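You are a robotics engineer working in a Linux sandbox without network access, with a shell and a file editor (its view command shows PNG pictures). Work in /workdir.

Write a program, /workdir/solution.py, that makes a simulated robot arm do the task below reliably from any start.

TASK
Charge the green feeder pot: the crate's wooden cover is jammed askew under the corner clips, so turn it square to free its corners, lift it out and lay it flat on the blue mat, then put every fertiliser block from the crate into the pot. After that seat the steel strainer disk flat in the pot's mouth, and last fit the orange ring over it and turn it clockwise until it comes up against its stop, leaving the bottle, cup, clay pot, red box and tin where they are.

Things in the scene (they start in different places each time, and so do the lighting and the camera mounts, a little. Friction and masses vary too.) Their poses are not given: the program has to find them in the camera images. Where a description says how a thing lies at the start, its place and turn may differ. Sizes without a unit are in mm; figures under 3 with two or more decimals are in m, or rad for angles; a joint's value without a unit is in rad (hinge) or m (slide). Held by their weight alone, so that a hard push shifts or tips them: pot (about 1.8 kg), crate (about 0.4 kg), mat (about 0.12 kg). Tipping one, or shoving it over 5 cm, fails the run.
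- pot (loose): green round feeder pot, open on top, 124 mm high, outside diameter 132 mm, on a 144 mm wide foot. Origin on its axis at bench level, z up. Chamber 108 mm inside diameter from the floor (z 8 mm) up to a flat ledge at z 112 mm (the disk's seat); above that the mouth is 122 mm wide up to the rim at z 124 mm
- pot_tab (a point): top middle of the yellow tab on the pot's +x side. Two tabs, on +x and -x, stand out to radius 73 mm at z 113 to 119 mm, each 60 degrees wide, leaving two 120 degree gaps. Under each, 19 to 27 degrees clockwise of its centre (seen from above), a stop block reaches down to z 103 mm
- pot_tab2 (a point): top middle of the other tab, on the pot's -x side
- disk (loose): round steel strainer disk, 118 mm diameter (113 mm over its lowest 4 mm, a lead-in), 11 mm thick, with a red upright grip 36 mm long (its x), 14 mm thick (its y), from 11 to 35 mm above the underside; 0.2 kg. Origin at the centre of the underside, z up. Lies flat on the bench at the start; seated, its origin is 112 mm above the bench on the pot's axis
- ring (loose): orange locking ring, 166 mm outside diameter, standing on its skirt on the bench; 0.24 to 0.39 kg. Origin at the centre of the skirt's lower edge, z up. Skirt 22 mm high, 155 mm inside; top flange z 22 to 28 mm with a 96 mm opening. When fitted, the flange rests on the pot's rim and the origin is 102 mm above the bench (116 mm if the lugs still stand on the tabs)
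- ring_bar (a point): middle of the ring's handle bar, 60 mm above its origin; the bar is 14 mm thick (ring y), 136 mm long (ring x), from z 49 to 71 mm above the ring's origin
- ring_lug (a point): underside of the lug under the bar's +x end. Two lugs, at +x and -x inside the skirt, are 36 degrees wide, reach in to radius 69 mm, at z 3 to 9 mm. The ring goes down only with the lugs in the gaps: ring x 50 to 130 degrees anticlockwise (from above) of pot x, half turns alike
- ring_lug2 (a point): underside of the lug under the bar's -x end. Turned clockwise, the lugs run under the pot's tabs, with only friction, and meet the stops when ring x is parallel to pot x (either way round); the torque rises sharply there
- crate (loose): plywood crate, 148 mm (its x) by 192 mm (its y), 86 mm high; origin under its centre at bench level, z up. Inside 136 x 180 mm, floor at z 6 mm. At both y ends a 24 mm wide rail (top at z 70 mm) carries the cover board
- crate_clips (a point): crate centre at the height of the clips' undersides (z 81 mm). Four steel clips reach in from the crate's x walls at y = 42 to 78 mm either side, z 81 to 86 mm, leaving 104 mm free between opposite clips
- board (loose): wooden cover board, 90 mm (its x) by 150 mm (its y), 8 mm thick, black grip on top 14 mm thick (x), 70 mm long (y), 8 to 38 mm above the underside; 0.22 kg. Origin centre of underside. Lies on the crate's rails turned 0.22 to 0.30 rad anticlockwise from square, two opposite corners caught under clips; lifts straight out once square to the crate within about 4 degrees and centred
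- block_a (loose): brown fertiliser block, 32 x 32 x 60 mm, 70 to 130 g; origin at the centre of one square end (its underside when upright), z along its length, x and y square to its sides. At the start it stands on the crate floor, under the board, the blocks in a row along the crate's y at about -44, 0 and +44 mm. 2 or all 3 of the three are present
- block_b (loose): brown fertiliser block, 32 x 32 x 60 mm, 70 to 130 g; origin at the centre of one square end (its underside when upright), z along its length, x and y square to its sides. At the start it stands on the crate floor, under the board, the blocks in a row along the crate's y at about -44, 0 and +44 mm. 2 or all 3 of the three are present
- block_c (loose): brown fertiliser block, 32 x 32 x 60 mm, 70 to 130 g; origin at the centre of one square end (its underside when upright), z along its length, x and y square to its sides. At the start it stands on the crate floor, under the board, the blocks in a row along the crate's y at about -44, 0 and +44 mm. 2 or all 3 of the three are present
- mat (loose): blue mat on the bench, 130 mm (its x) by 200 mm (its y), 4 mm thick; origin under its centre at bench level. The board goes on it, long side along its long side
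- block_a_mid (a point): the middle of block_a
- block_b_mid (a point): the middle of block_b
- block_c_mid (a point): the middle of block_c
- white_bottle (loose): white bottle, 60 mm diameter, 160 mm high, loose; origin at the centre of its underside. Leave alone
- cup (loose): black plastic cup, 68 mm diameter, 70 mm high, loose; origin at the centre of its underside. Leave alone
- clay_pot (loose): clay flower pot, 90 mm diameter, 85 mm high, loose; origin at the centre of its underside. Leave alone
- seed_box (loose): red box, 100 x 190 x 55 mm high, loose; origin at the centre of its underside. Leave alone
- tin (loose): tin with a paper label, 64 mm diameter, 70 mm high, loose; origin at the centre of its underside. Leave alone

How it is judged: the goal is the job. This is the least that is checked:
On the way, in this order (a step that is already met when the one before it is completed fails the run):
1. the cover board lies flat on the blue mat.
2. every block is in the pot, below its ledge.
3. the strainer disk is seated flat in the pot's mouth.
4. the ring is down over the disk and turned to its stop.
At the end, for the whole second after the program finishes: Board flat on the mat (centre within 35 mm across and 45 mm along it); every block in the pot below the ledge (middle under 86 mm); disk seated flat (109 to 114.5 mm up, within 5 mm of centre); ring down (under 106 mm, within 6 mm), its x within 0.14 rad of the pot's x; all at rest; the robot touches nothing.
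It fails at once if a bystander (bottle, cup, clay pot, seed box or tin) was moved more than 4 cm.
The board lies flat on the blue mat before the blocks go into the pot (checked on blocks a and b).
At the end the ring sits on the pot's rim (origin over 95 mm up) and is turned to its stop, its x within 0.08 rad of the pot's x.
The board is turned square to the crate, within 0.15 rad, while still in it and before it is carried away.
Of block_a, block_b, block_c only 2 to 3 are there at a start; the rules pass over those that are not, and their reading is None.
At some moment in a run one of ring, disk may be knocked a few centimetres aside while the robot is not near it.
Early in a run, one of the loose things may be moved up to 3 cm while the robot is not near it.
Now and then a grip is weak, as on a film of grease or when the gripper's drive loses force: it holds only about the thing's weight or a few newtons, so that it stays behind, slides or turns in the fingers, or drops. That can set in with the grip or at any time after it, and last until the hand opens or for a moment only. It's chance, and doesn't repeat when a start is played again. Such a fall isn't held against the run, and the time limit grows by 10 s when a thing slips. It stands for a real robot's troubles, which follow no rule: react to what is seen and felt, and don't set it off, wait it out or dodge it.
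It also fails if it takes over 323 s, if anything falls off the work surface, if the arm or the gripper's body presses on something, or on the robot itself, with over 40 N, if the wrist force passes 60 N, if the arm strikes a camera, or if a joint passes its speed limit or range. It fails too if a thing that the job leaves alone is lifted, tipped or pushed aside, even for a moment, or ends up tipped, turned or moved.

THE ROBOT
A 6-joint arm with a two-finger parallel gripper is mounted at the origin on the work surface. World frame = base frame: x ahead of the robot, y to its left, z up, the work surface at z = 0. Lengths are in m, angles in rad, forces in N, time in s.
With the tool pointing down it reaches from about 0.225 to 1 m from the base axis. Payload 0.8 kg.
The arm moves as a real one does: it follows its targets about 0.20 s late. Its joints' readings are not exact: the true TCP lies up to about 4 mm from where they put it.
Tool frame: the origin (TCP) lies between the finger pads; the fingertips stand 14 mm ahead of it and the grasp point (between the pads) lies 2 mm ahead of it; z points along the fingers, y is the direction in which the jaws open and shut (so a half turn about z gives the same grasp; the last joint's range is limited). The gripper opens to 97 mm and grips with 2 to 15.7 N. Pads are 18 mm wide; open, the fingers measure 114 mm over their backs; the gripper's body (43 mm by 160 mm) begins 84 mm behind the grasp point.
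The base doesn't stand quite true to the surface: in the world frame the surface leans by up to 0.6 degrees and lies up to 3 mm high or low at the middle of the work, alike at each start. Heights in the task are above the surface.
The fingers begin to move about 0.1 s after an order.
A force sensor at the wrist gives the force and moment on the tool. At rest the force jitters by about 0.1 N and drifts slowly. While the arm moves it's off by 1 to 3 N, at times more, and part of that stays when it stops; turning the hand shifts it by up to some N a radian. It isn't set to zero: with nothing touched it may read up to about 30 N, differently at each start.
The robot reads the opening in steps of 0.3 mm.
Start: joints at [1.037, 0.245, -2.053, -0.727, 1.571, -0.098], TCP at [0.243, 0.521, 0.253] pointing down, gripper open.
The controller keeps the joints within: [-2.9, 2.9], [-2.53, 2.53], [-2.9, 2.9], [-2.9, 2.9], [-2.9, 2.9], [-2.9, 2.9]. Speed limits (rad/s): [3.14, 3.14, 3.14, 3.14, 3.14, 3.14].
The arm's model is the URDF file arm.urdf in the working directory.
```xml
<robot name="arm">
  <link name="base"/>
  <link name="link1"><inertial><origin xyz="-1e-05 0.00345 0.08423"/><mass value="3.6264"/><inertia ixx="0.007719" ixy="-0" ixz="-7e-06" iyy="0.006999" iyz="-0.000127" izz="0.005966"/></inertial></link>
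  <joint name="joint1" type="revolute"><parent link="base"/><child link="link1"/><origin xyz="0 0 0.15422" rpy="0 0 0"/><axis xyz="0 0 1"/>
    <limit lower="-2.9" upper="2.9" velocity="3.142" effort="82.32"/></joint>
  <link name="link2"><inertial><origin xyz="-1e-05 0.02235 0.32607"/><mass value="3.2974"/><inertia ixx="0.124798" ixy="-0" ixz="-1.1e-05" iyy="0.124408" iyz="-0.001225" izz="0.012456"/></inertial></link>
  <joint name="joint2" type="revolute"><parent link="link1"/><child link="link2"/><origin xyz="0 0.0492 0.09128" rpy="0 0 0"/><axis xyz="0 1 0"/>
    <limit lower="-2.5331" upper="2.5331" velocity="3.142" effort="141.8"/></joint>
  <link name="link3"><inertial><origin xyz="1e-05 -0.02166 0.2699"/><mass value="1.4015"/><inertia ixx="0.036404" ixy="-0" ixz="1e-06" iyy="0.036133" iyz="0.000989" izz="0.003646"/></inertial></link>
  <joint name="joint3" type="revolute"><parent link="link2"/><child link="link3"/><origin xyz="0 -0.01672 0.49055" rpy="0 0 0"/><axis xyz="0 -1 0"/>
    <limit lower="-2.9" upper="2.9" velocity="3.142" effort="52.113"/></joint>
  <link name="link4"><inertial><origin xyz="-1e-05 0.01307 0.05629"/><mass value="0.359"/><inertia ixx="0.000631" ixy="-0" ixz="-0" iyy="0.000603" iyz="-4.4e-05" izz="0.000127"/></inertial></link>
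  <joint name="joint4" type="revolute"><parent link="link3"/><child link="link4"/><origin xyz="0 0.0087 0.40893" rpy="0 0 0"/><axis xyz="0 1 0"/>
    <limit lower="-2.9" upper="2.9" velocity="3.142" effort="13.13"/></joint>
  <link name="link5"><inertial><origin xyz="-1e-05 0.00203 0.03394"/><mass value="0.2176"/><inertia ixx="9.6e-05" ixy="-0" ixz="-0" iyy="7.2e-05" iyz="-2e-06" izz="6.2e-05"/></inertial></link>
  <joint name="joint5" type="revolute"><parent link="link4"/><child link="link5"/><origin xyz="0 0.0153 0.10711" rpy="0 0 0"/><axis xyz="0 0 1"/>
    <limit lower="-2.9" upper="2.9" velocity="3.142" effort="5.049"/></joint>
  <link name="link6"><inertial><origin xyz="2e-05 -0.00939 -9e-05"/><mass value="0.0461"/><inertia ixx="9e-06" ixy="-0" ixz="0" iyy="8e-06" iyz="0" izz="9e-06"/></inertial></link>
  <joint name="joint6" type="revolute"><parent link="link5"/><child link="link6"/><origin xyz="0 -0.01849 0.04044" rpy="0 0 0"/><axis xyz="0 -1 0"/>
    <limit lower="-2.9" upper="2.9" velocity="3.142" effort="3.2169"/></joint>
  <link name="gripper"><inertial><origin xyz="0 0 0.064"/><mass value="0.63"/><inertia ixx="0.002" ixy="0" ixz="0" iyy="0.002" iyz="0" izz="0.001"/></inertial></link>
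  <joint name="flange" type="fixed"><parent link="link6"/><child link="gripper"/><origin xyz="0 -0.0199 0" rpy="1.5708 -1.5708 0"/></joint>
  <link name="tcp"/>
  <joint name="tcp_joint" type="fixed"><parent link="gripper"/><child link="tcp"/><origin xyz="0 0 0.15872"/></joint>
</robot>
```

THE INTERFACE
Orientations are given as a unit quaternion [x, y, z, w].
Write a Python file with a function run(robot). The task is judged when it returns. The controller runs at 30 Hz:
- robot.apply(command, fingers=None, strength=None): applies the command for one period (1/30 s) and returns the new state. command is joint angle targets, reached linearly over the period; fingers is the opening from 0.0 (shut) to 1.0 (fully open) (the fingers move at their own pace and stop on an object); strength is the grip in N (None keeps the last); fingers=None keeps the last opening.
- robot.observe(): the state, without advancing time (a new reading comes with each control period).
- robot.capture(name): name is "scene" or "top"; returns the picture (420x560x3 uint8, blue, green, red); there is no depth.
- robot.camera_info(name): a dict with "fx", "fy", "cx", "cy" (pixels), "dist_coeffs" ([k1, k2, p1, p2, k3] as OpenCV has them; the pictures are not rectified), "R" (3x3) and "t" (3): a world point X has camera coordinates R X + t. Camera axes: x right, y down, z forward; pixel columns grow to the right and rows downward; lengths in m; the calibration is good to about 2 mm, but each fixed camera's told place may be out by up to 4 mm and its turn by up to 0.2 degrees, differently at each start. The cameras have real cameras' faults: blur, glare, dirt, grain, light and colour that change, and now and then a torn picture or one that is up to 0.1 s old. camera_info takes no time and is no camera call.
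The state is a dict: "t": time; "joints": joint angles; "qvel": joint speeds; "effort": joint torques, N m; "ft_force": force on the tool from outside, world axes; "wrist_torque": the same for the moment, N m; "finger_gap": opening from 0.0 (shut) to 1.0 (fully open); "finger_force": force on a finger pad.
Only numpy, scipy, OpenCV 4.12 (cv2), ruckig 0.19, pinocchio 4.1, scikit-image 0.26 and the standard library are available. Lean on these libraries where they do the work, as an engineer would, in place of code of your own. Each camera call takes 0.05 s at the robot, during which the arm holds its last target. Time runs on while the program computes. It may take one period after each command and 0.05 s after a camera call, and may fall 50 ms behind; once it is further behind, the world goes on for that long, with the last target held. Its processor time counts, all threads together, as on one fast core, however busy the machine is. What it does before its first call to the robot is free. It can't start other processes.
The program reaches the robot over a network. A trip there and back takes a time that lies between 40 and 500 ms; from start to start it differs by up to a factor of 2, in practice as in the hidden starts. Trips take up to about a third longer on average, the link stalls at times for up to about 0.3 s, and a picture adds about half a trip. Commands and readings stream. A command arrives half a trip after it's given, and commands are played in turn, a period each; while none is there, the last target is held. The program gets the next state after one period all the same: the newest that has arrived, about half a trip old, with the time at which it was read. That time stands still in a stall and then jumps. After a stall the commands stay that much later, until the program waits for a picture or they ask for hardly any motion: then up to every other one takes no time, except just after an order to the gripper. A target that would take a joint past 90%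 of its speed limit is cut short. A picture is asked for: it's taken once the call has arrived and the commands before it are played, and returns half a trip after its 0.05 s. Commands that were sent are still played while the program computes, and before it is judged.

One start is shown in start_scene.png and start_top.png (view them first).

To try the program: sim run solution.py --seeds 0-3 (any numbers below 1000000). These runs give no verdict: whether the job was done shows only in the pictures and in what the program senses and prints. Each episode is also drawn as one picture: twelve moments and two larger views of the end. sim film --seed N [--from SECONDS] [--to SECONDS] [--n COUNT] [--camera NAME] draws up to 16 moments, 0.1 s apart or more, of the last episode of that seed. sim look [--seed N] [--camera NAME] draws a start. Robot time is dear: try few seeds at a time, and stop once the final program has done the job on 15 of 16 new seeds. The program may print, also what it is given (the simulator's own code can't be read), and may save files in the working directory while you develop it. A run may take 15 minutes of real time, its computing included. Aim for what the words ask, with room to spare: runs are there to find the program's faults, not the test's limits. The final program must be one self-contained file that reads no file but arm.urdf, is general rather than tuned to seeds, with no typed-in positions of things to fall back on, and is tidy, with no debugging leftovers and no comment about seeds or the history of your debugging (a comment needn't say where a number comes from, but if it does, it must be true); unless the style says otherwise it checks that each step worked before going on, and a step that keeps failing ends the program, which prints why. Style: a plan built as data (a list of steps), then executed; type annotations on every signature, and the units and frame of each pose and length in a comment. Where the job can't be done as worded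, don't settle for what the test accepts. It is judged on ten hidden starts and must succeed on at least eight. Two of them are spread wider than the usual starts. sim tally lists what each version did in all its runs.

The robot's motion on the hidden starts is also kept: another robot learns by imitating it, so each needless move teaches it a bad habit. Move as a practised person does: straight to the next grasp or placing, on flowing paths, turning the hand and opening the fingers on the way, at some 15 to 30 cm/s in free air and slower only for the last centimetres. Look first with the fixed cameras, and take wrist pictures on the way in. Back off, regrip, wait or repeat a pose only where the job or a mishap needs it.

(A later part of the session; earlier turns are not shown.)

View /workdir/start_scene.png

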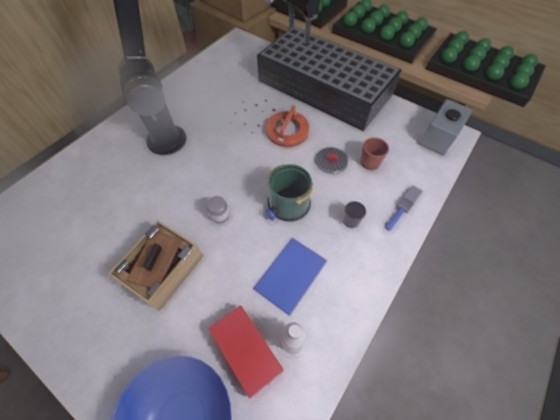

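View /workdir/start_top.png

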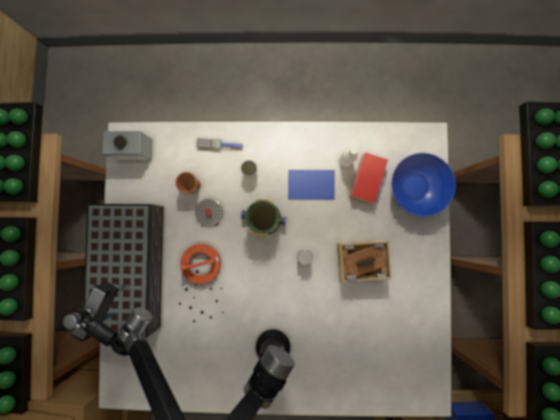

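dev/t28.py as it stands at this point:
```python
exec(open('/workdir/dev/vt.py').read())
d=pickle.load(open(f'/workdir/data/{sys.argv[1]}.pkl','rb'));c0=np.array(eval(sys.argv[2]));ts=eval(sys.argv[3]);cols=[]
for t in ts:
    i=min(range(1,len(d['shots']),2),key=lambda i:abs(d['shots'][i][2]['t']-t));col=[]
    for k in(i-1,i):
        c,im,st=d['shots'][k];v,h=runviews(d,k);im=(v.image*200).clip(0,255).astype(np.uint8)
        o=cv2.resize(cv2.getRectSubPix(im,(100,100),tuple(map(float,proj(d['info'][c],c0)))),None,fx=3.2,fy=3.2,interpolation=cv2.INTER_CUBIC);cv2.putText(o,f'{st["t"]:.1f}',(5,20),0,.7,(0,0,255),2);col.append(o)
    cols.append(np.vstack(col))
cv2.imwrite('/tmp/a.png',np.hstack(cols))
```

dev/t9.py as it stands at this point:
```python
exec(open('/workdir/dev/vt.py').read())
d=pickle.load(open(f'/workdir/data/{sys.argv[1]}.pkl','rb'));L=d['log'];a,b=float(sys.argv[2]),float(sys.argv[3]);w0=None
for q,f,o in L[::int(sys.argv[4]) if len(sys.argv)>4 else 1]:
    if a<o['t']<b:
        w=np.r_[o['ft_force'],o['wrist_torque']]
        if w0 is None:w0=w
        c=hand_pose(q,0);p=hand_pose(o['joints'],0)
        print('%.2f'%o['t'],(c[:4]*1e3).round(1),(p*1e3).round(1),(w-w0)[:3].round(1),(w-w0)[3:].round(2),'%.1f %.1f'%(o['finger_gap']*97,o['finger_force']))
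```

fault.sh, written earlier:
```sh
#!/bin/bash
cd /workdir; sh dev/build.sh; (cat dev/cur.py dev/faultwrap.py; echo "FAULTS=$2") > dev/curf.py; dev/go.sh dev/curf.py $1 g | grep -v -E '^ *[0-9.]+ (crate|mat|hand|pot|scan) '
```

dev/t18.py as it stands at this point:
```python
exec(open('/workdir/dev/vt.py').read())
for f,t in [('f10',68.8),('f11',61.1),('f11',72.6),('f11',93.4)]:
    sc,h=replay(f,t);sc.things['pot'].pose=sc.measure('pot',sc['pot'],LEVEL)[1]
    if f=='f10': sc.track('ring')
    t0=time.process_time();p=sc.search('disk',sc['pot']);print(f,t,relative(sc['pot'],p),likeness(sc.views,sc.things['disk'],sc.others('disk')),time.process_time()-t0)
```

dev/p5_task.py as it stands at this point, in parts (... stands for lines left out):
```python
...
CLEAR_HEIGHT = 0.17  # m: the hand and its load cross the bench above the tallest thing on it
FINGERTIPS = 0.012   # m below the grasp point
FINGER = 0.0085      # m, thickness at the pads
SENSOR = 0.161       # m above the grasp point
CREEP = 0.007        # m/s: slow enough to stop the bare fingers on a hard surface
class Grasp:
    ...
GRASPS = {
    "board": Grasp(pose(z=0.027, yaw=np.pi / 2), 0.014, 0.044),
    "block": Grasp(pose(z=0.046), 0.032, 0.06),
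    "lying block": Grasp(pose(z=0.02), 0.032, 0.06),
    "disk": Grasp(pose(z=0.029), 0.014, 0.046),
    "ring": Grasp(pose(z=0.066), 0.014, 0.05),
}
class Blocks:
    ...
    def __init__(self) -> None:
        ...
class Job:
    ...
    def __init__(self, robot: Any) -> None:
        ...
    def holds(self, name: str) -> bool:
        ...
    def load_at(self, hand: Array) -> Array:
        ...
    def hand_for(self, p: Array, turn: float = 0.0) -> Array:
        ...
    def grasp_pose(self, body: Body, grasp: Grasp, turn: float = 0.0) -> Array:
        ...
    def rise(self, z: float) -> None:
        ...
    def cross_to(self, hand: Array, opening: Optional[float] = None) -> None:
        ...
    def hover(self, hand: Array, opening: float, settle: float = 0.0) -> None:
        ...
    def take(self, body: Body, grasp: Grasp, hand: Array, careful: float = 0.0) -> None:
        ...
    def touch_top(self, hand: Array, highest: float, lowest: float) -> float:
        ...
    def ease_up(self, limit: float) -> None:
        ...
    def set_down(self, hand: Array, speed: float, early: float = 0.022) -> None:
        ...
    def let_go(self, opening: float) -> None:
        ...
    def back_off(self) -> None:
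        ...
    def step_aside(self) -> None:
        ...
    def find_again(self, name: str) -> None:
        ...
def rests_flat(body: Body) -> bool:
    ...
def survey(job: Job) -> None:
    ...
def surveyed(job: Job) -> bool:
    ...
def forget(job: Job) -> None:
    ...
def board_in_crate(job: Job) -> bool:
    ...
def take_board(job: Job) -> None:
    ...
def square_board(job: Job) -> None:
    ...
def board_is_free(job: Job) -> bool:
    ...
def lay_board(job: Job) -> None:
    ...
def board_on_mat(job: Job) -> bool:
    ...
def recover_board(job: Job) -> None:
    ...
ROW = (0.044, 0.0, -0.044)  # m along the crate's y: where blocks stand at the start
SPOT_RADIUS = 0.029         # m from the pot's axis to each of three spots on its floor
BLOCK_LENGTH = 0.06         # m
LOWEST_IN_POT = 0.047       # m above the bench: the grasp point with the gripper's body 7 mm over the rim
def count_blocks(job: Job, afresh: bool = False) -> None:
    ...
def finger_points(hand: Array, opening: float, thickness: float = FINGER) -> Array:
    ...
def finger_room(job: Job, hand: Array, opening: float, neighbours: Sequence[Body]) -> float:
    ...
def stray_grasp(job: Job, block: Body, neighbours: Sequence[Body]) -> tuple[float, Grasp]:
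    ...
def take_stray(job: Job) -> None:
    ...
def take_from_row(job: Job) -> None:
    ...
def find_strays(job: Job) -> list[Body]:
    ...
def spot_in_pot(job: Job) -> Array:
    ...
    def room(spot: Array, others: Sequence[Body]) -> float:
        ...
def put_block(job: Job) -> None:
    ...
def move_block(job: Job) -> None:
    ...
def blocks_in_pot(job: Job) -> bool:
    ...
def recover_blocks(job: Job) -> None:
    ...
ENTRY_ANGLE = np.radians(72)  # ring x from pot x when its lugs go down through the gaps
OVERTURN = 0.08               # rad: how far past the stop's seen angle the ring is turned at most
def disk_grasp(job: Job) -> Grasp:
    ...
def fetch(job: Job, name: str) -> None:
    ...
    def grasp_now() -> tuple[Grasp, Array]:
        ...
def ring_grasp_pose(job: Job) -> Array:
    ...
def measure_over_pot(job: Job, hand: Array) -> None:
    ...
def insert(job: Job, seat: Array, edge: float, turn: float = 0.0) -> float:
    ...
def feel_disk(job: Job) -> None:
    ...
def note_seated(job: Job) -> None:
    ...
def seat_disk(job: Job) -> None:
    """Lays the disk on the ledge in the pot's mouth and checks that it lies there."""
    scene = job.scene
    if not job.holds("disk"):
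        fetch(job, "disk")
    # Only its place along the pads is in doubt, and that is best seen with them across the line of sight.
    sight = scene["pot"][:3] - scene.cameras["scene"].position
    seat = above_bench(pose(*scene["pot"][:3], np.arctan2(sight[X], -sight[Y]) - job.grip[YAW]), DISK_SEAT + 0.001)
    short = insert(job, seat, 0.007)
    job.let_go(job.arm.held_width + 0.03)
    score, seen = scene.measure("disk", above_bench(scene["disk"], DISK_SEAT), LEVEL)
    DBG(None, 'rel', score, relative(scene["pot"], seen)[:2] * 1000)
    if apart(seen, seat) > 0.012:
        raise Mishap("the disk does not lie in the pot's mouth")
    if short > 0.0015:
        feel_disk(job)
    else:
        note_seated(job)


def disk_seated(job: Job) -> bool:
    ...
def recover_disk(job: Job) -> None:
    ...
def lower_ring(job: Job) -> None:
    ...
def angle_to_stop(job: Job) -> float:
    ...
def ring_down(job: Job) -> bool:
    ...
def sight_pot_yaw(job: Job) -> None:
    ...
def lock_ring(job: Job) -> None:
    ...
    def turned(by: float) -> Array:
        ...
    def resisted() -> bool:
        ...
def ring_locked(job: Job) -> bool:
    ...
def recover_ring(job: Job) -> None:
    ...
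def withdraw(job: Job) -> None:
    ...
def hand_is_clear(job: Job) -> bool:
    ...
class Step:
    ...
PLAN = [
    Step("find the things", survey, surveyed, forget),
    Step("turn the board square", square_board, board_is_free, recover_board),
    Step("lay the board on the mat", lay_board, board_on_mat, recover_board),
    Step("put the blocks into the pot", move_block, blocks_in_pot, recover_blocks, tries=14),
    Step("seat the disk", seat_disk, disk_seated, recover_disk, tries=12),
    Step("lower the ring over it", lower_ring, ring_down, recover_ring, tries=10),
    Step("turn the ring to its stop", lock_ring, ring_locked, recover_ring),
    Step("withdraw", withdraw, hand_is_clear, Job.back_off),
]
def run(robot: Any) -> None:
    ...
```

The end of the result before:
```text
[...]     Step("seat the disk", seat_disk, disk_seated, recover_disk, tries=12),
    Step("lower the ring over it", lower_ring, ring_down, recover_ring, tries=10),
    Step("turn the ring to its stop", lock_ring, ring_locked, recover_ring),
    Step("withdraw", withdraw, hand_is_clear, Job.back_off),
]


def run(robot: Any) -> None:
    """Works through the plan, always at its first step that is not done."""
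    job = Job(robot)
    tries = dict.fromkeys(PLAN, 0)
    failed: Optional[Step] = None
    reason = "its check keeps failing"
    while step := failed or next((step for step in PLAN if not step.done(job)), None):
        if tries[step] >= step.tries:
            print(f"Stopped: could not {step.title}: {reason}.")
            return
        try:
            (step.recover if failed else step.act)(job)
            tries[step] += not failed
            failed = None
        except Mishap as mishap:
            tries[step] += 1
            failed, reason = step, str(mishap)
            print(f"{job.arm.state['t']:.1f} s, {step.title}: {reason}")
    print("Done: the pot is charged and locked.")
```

```bash
cd /workdir; cat > dev/t34.py <<'E'
exec(open('/workdir/dev/vt.py').read())
for f in sys.argv[1:]:
    sc,h=replay(f,200);out=[]
    for st,vs,h in sc.hist:
        sc.views=vs
        if st['t']>32:break
        for n in('pot','mat','crate','ring','disk'):
            if n=='mat' and st['t']>9: sc.things['board'].pose=above_bench(sc['mat'],.004)
            b=sc[n].copy();sc.refresh(n)
            if apart(b,sc[n])>.007: out.append((n,round(last,1),round(st['t'],1),round(apart(b,sc[n])*1e3)))
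        last=st['t']
    print(f,out)
E
python dev/t34.py f1 f9 f10 f11 f12 g13 g14 g15 g16 g17
```

```text
f1 []
f9 []
f10 [('ring', 14.2, 18.6, 43)]
f11 [('disk', 21.5, 25.2, 51)]
f12 [('ring', 12.7, 16.9, 67)]
g13 []
g14 []
g15 []
g16 [('mat', 0.4, 4.9, 30)]
g17 []
```

```bash
cd /workdir; sed -i 's/    score, seen = scene.measure("disk", above/    _, seen = scene.measure("disk", above/; s/DBG(None, .rel., score,/DBG(None, "rel",/' dev/p5_task.py; dev/fault.sh 18 "[]
def disk_grasp(job): return Grasp(compose(pose(z=.029,yaw=np.pi/2),pose(y=.007)),.036,.082)
_m=measure_over_pot
def measure_over_pot(job,hand):
    _m(job,hand); job.grip[:2]+=(0.0025,0.0025) if job.load.name=='disk' else (0.005,0.002)
"
```

```text
seed 18: ran (198.07 s, 17.32 s of it while the program computed)
  peaks (forces smoothed over 0.04 s; joint_speed as a share of its limit): {'wrist_N': 10.55, 'joint_speed': 0.59}
  printed:
    0.77 board 0.9539 [0.5137, -0.2553, 0.0679, 0.7913, 0.004, 0.0085]
    0.98 ring 0.9571 [0.3856, 0.3365, 0.0014, 1.6626, 0.004, 0.0085]
    1.11 disk 0.9261 [0.5364, 0.2472, -0.0003, 2.4238, 0.004, 0.0085]
    5.46 board 0.9461 [0.5121, -0.2561, 0.0679, 0.7986, 0.004, 0.0085]
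    7.03 took board 0.0139 15.693
    11.93 board 0.7991 [0.6897, -0.0192, 0.0014, 0.0191, 0.004, 0.0085]
    12.00 hues [0.3966, 0.3806, -0.1175]
    15.73 took block 0.0324 15.4563
    19.77 hues [0.0743, 0.428, -0.0606]
    23.36 took block 0.0321 15.6875
    27.27 hues [0.122, -0.031, -0.0395]
    27.38 disk 1.0783 [0.5339, 0.2463, -0.0003, 2.4964, 0.004, 0.0085]
    31.16 disk 1.0764 [0.5349, 0.2454, -0.0003, 2.4839, 0.004, 0.0085]
    32.77 took disk 0.0361 15.7553
    35.59 lev [1.1287, 2.3179] raw [3.7923, 0.159] [1.5139, 2.2115]
    38.45 rel [2.1742, 0.6076]
    38.67 ring 0.9563 [0.3575, 0.3004, 0.0014, 1.6556, 0.004, 0.0085]
    41.38 ring 0.4994 [0.3194, 0.3557, 0.0015, 0.4531, 0.004, 0.0085]
    41.2 s, lower the ring over it: cannot see the ring
    46.65 ring 0.7423 [0.3278, 0.3474, 0.026, 1.5282, 0.0212, -0.1366]
    56.90 took ring 0.0012 0.0
    56.9 s, lower the ring over it: the fingers missed the ring
    62.68 ring 0.7434 [0.3261, 0.3505, 0.0206, 1.5322, 0.0455, -0.128]
    72.85 took ring 0.0012 0.0
    72.8 s, lower the ring over it: the fingers missed the ring
    78.58 ring 0.7375 [0.3259, 0.3506, 0.0203, 1.5274, 0.0468, -0.1266]
    88.67 took ring 0.0009 0.0583
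    88.7 s, lower the ring over it: the fingers missed the ring
    94.37 ring 0.7344 [0.3249, 0.3533, 0.0156, 1.537, 0.0736, -0.0917]
    104.38 took ring 0.0133 15.6732
    108.10 lev [4.6187, -3.2942] raw [4.5224, 3.5989] [4.4515, -5.5373]
    113.97 stop at 0.0 -0.0688
    114.76 ring 0.6429 [0.4982, -0.0145, 0.0946, -0.5504, 0.0775, 0.0502]
    114.6 s, turn the ring to its stop: cannot see the ring
    120.67 ring 0.7226 [0.5359, -0.263, 0.0554, 1.6027, -0.2119, -0.0546]
    131.19 took ring 0.0015 0.0
    131.2 s, lower the ring over it: the fingers missed the ring
    137.48 ring 0.7582 [0.5344, -0.2624, 0.0474, 1.6423, -0.2348, -0.0849]
    147.38 took ring 0.0015 0.0
    147.4 s, lower the ring over it: the fingers missed the ring
    153.69 ring 0.7585 [0.5356, -0.2639, 0.055, 1.5882, -0.2035, -0.0948]
    163.81 took ring 0.0009 0.0
    163.8 s, lower the ring over it: the fingers missed the ring
    170.40 ring 0.7199 [0.5368, -0.2602, 0.0553, 1.7328, -0.2426, -0.0649]
    180.28 took ring 0.0009 0.0
    180.3 s, lower the ring over it: the fingers missed the ring
    186.54 ring 0.7643 [0.5356, -0.2642, 0.0554, 1.586, -0.2115, -0.091]
    196.57 took ring 0.0015 0.0
    196.6 s, lower the ring over it: the fingers missed the ring
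    Stopped: could not lower the ring over it: the fingers missed the ring.
seed 18 drawn, picture: /workdir/pics/film_78_18.png
1 run
```

```bash
cd /workdir; python dev/t28.py g18 "(.35,.32,.03)" "(0.4,38.4,41.2,45.5,104)"
```

View /tmp/a.png

View /workdir/pics/film_78_18.png

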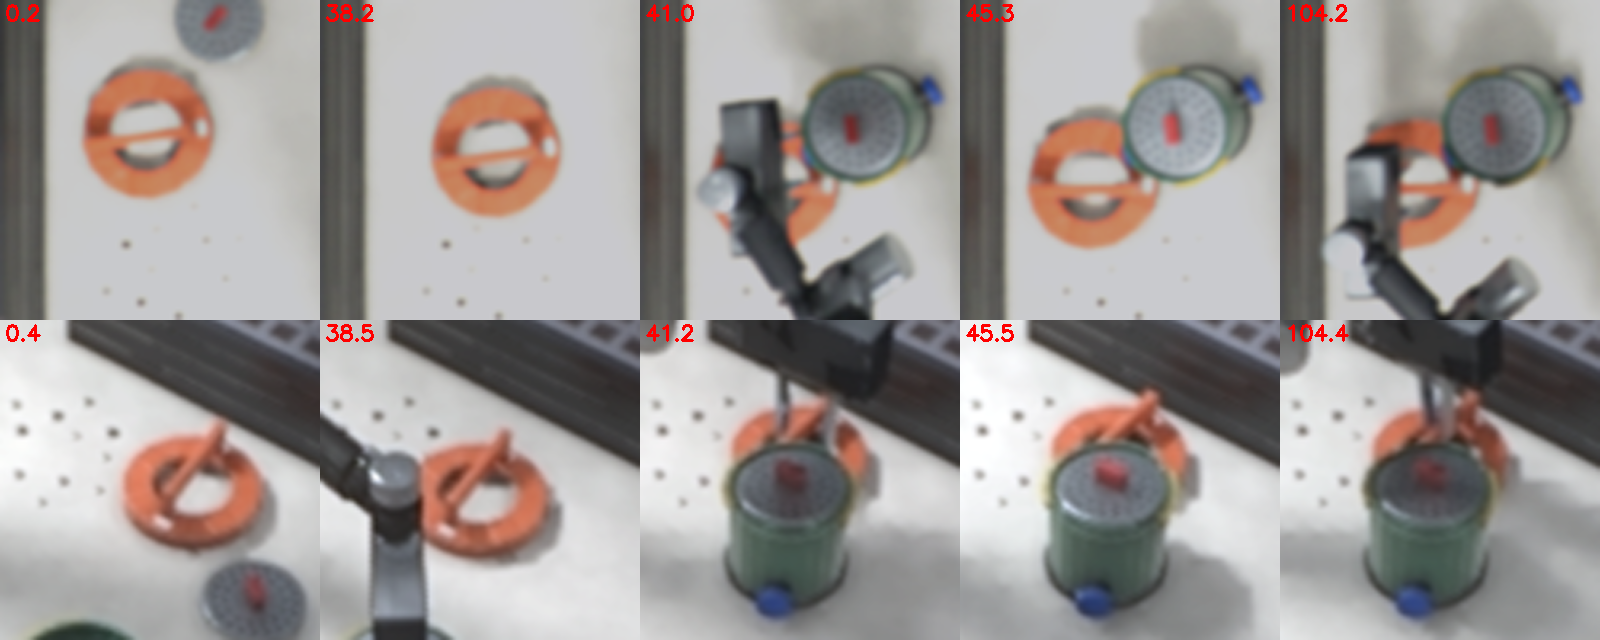

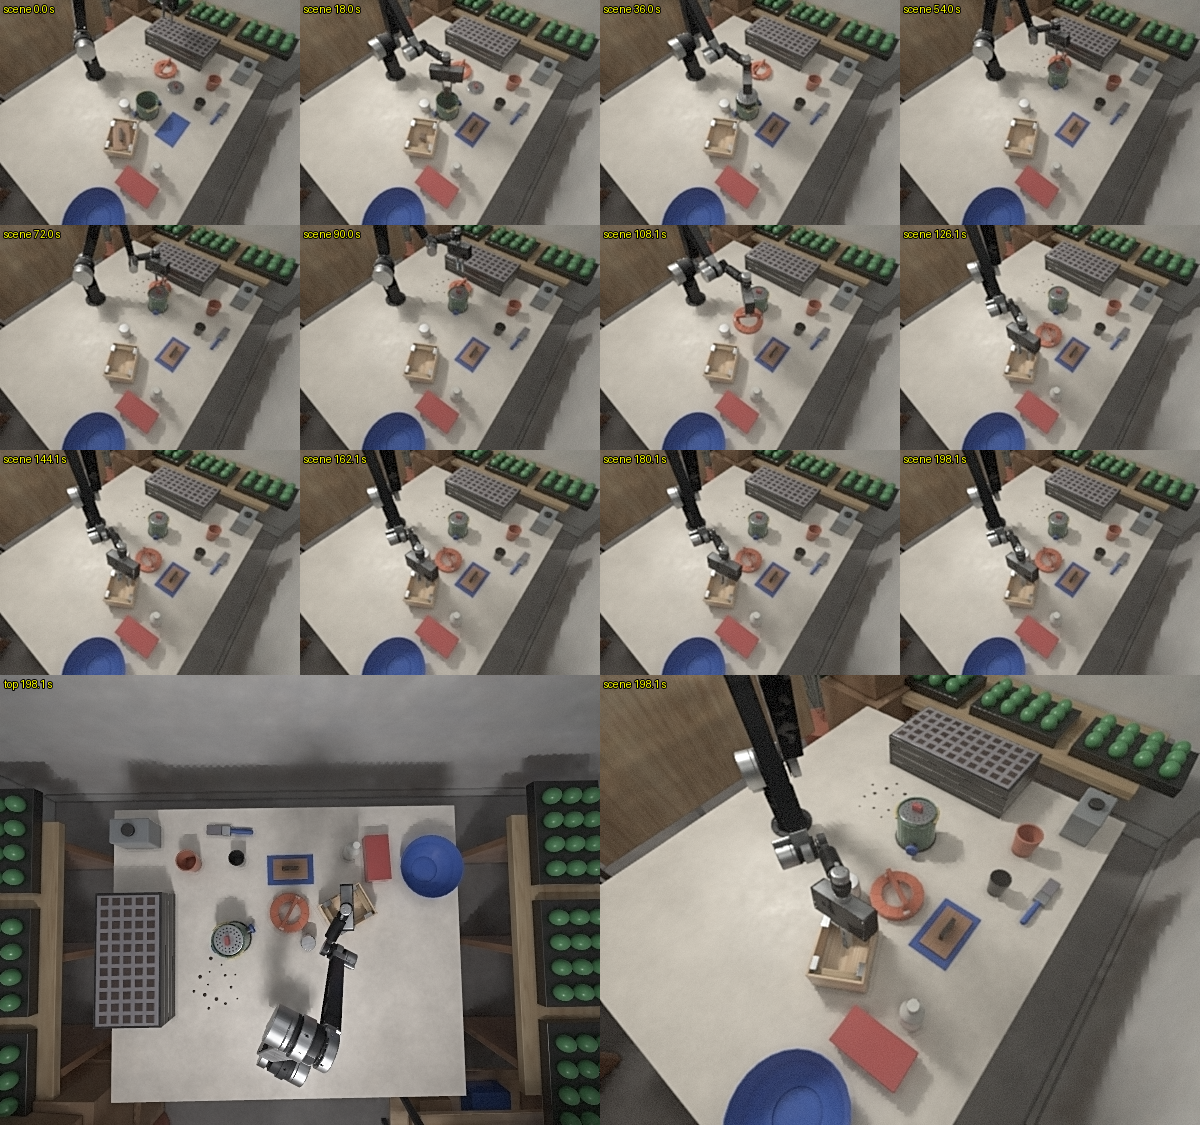

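```bash
cd /workdir; python dev/t9.py g18 36.8 41.2 2; sim film --seed 18 --from 38.4 --to 40.6 --n 12 --camera scene
```

```text
36.82 [491.8 -15.8 148.3 695.4] [491.8 -15.8 152.6 695.4   4.2   9. ] [0. 0. 0.] [0. 0. 0.] 36.1 15.7
36.89 [491.8 -15.8 147.7 695.4] [491.8 -15.9 151.4 695.4   3.8   9. ] [0.3 0.1 0.2] [-0.01  0.    0.02] 36.1 15.7
36.97 [491.8 -15.8 147.1 695.4] [491.8 -15.9 150.4 695.4   3.8   8.9] [ 0.4  0.3 -0.2] [-0.    0.01  0.  ] 36.1 15.7
37.03 [491.8 -15.8 146.5 695.4] [491.8 -15.9 149.7 695.5   3.8   8.8] [0.4 0.2 0. ] [-0.  0. -0.] 36.1 15.7
37.10 [491.8 -15.8 145.9 695.4] [491.8 -15.9 149.  695.5   3.8   8.8] [0.6 0.  0. ] [-0.01 -0.    0.01] 36.1 15.7
37.17 [491.8 -15.8 145.2 695.4] [491.8 -15.9 148.4 695.5   3.8   8.7] [ 0.5  0.3 -0.1] [-0.   -0.    0.01] 36.1 15.7
37.23 [491.8 -15.8 144.5 695.4] [491.8 -15.9 147.8 695.4   3.8   8.7] [ 1.   0.2 -0.1] [-0.02  0.   -0.  ] 36.1 15.7
37.30 [491.8 -15.8 143.6 695.4] [491.8 -15.9 147.1 695.5   3.8   8.7] [0.7 0.4 0.1] [-0.   -0.01  0.  ] 36.1 15.7
37.37 [491.8 -15.8 142.6 695.4] [491.8 -15.9 146.5 695.5   3.8   8.7] [0.1 0.4 0.2] [-0.01 -0.   -0.02] 36.1 15.7
37.43 [491.8 -15.8 141.8 695.4] [491.8 -15.9 145.9 695.4   3.8   8.7] [ 0.4  0.7 -0.1] [-0.02 -0.    0.  ] 36.1 15.7
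37.50 [491.8 -15.8 141.3 695.4] [491.8 -15.9 145.2 695.4   3.8   8.7] [0.5 0.1 0.3] [-0.01  0.   -0.02] 36.1 15.7
37.57 [491.8 -15.8 141.1 695.4] [491.8 -15.9 144.4 695.4   3.8   8.7] [ 0.5 -0.1  0.1] [0.01 0.01 0.01] 36.1 15.7
37.63 [491.8 -15.8 141.  695.4] [491.8 -15.9 143.5 695.5   3.8   8.8] [ 0.2  0.1 -0.1] [-0.   -0.01  0.  ] 36.1 15.7
37.69 [491.8 -15.8 141.  695.4] [491.8 -15.9 142.7 695.4   3.8   8.8] [ 0.4 -0.1 -0.3] [-0.01 -0.02  0.02] 36.1 15.7
37.76 [491.8 -15.8 141.  695.4] [491.8 -15.9 142.  695.4   3.8   9. ] [ 0.4 -0.1 -0.4] [-0.02 -0.05  0.01] 36.1 15.7
37.83 [491.8 -15.8 141.  695.4] [491.8 -15.9 141.5 695.4   3.8   9. ] [ 0.2 -0.1  0. ] [-0.01 -0.03  0.01] 36.1 15.7
37.89 [491.8 -15.8 141.  695.4] [491.8 -15.9 141.3 695.4   3.8   9. ] [-0.1  0.1 -0.2] [-0.01 -0.04  0.01] 36.1 15.7
37.96 [491.8 -15.8 141.  695.4] [491.8 -15.9 141.1 695.5   3.8   9. ] [-0.   0.  -0.3] [-0.01 -0.03  0.01] 36.1 15.7
38.75 [491.8 -15.8 141.5 695.4] [492.  -15.9 141.3 695.4   3.7   7.9] [0.1 0.2 1.8] [-0.01 -0.    0.  ] 66.0 0.0
38.82 [491.8 -15.8 144.2 695.4] [492.  -15.9 141.3 695.5   3.7   7.9] [0.2 0.3 1.7] [-0.01 -0.   -0.  ] 66.0 0.0
38.88 [491.6 -15.5 151.1 696.5] [492.  -15.9 141.3 695.5   3.7   7.9] [0.3 0.1 1.7] [-0.02  0.   -0.  ] 66.0 0.0
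38.95 [490.6 -13.2 161.5 703.4] [492.  -15.9 141.3 695.4   3.7   7.9] [-0.   0.2  1.8] [-0.01  0.    0.  ] 66.0 0.0
39.02 [488.   -7.1 171.9 722.1] [491.8 -15.9 141.1 695.5   3.8   8.7] [ 0.5 -0.1  2.4] [-0.01 -0.01  0.01] 66.0 0.0
39.08 [483.4   3.9 178.9 755.3] [490.3 -15.7 140.2 695.4   4.9  16. ] [0.6 0.5 1. ] [-0.01  0.01 -0.01] 64.5 0.0
39.15 [477.2  18.7 181.6 800.3] [488.1 -15.3 141.9 696.1   5.9  23.1] [0.1 0.4 1.1] [-0.01 -0.01  0.02] 56.7 0.0
39.22 [470.1  35.4 182.  851.1] [485.8 -15.  147.8 698.2   6.3  26.3] [-0.1 -0.3  1.1] [-0.05  0.01  0.01] 51.8 0.0
39.28 [462.9  52.5 182.  903. ] [484.4 -12.6 156.5 707.7   5.3  24.4] [ 2.2 -3.8 -0.4] [-0.47 -0.31  0.01] 50.3 1.3
39.35 [455.6  69.5 182.  954.9] [483.5  -7.2 165.9 727.6   1.   17.7] [ 2.9 -6.4  4.2] [-1.23 -0.57 -0.04] 50.3 3.3
39.41 [ 448.4   86.6  182.  1006.8] [482.6   0.5 173.1 753.7  -2.5  10.9] [ 1.8 -7.7  5.1] [-1.33 -0.33 -0.09] 50.0 3.1
39.48 [ 441.2  103.7  182.  1058.7] [480.7  12.9 179.3 792.8  -3.9   2.8] [ 2.7 -7.5  7.8] [-1.6  -0.52 -0.08] 50.0 4.1
39.53 [ 434.   120.8  182.  1110.6] [476.8  26.4 182.1 832.5  -2.1  -0.8] [ 3.8 -3.6  5. ] [-0.45 -0.3  -0.03] 50.0 0.9
39.61 [ 426.7  137.9  182.  1162.5] [469.8  44.3 183.5 886.7  -3.9  -0.8] [ 3.  -7.   9.5] [-1.43 -0.72 -0.05] 50.0 4.5
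39.68 [ 419.5  154.9  182.  1214.4] [461.6  63.4 183.5 943.7  -3.5   1.7] [ 3.6 -5.9  6.9] [-1.12 -0.65 -0.04] 50.0 3.6
39.75 [ 412.3  172.   182.  1266.3] [453.7  80.7 182.8 995.3  -3.    4.8] [ 3.1 -5.5  5.6] [-0.88 -0.52 -0.02] 50.0 2.7
39.81 [ 405.1  189.1  182.  1318.2] [ 446.9   95.9  182.2 1040.7   -2.7    6.7] [ 1.3 -4.8  4.8] [-0.85 -0.44 -0.04] 50.0 2.4
39.88 [ 397.8  206.2  182.  1370.1] [ 438.5  115.2  181.8 1098.9   -3.2    7.8] [ 3.1 -5.5  6.2] [-0.9  -0.42 -0.04] 50.0 2.3
39.95 [ 390.6  223.2  182.  1422. ] [ 431.5  132.3  181.8 1150.7   -3.5    7.5] [ 2.4 -7.3  6.3] [-0.93 -0.45 -0.07] 50.0 2.4
40.01 [ 383.4  240.3  182.  1473.9] [ 425.4  147.3  181.8 1196.    -3.7    7. ] [ 3.6 -6.7  5.5] [-0.92 -0.49 -0.09] 50.0 2.4
40.08 [ 376.2  257.3  181.9 1525.7] [ 417.6  166.8  181.9 1254.5   -3.3    6.6] [ 2.  -6.   4.5] [-0.9  -0.56 -0.09] 50.0 2.3
40.15 [ 369.4  273.4  180.8 1574.4] [ 410.4  184.   181.9 1306.3   -3.2    6.3] [ 2.7 -5.4  6.3] [-0.9  -0.61 -0.12] 50.0 2.6
40.21 [ 363.9  286.4  176.5 1614.1] [ 404.1  198.5  182.3 1351.    -3.3    3.7] [ 4.  -8.7  9. ] [-1.34 -1.01 -0.15] 50.0 3.7
40.28 [ 360.3  295.   167.2 1640. ] [ 394.2  217.2  182.2 1409.7   -2.5    4.7] [ 2.2 -5.8  4.2] [-0.74 -0.6  -0.09] 50.0 2.0
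40.34 [ 358.6  299.   153.5 1652.2] [ 386.   232.7  182.1 1456.1    1.9    7. ] [-0.1 -1.3  1.7] [-0.14 -0.15 -0.05] 50.0 0.4
40.41 [ 358.1  300.   138.7 1655.4] [ 377.7  249.2  181.  1507.     2.8    9.8] [-0.7 -1.6  1.6] [-0.01  0.01 -0.05] 50.0 0.0
40.48 [ 358.1  300.1  126.9 1655.6] [ 370.1  265.6  178.  1557.6    2.    11.3] [-1.2 -2.8  2.3] [-0.    0.01 -0.05] 50.0 0.0
40.54 [ 358.1  300.1  120.3 1655.6] [ 366.1  276.3  173.7 1589.1    3.1    9.3] [-0.3 -0.7  2.5] [ 0.    0.01 -0.07] 50.0 0.0
40.62 [ 358.1  300.1  117.8 1655.6] [ 363.9  286.7  164.8 1617.4    5.3    5.6] [-0.5 -1.2  1.3] [ 0.    0.03 -0.06] 50.0 0.0
40.68 [ 358.1  300.1  117.5 1655.6] [ 364.1  293.   154.5 1632.1    7.4    2.1] [-0.8 -1.7  1.8] [ 0.01 -0.03 -0.08] 50.0 0.0
picture: /workdir/pics/part_6_18.png
```

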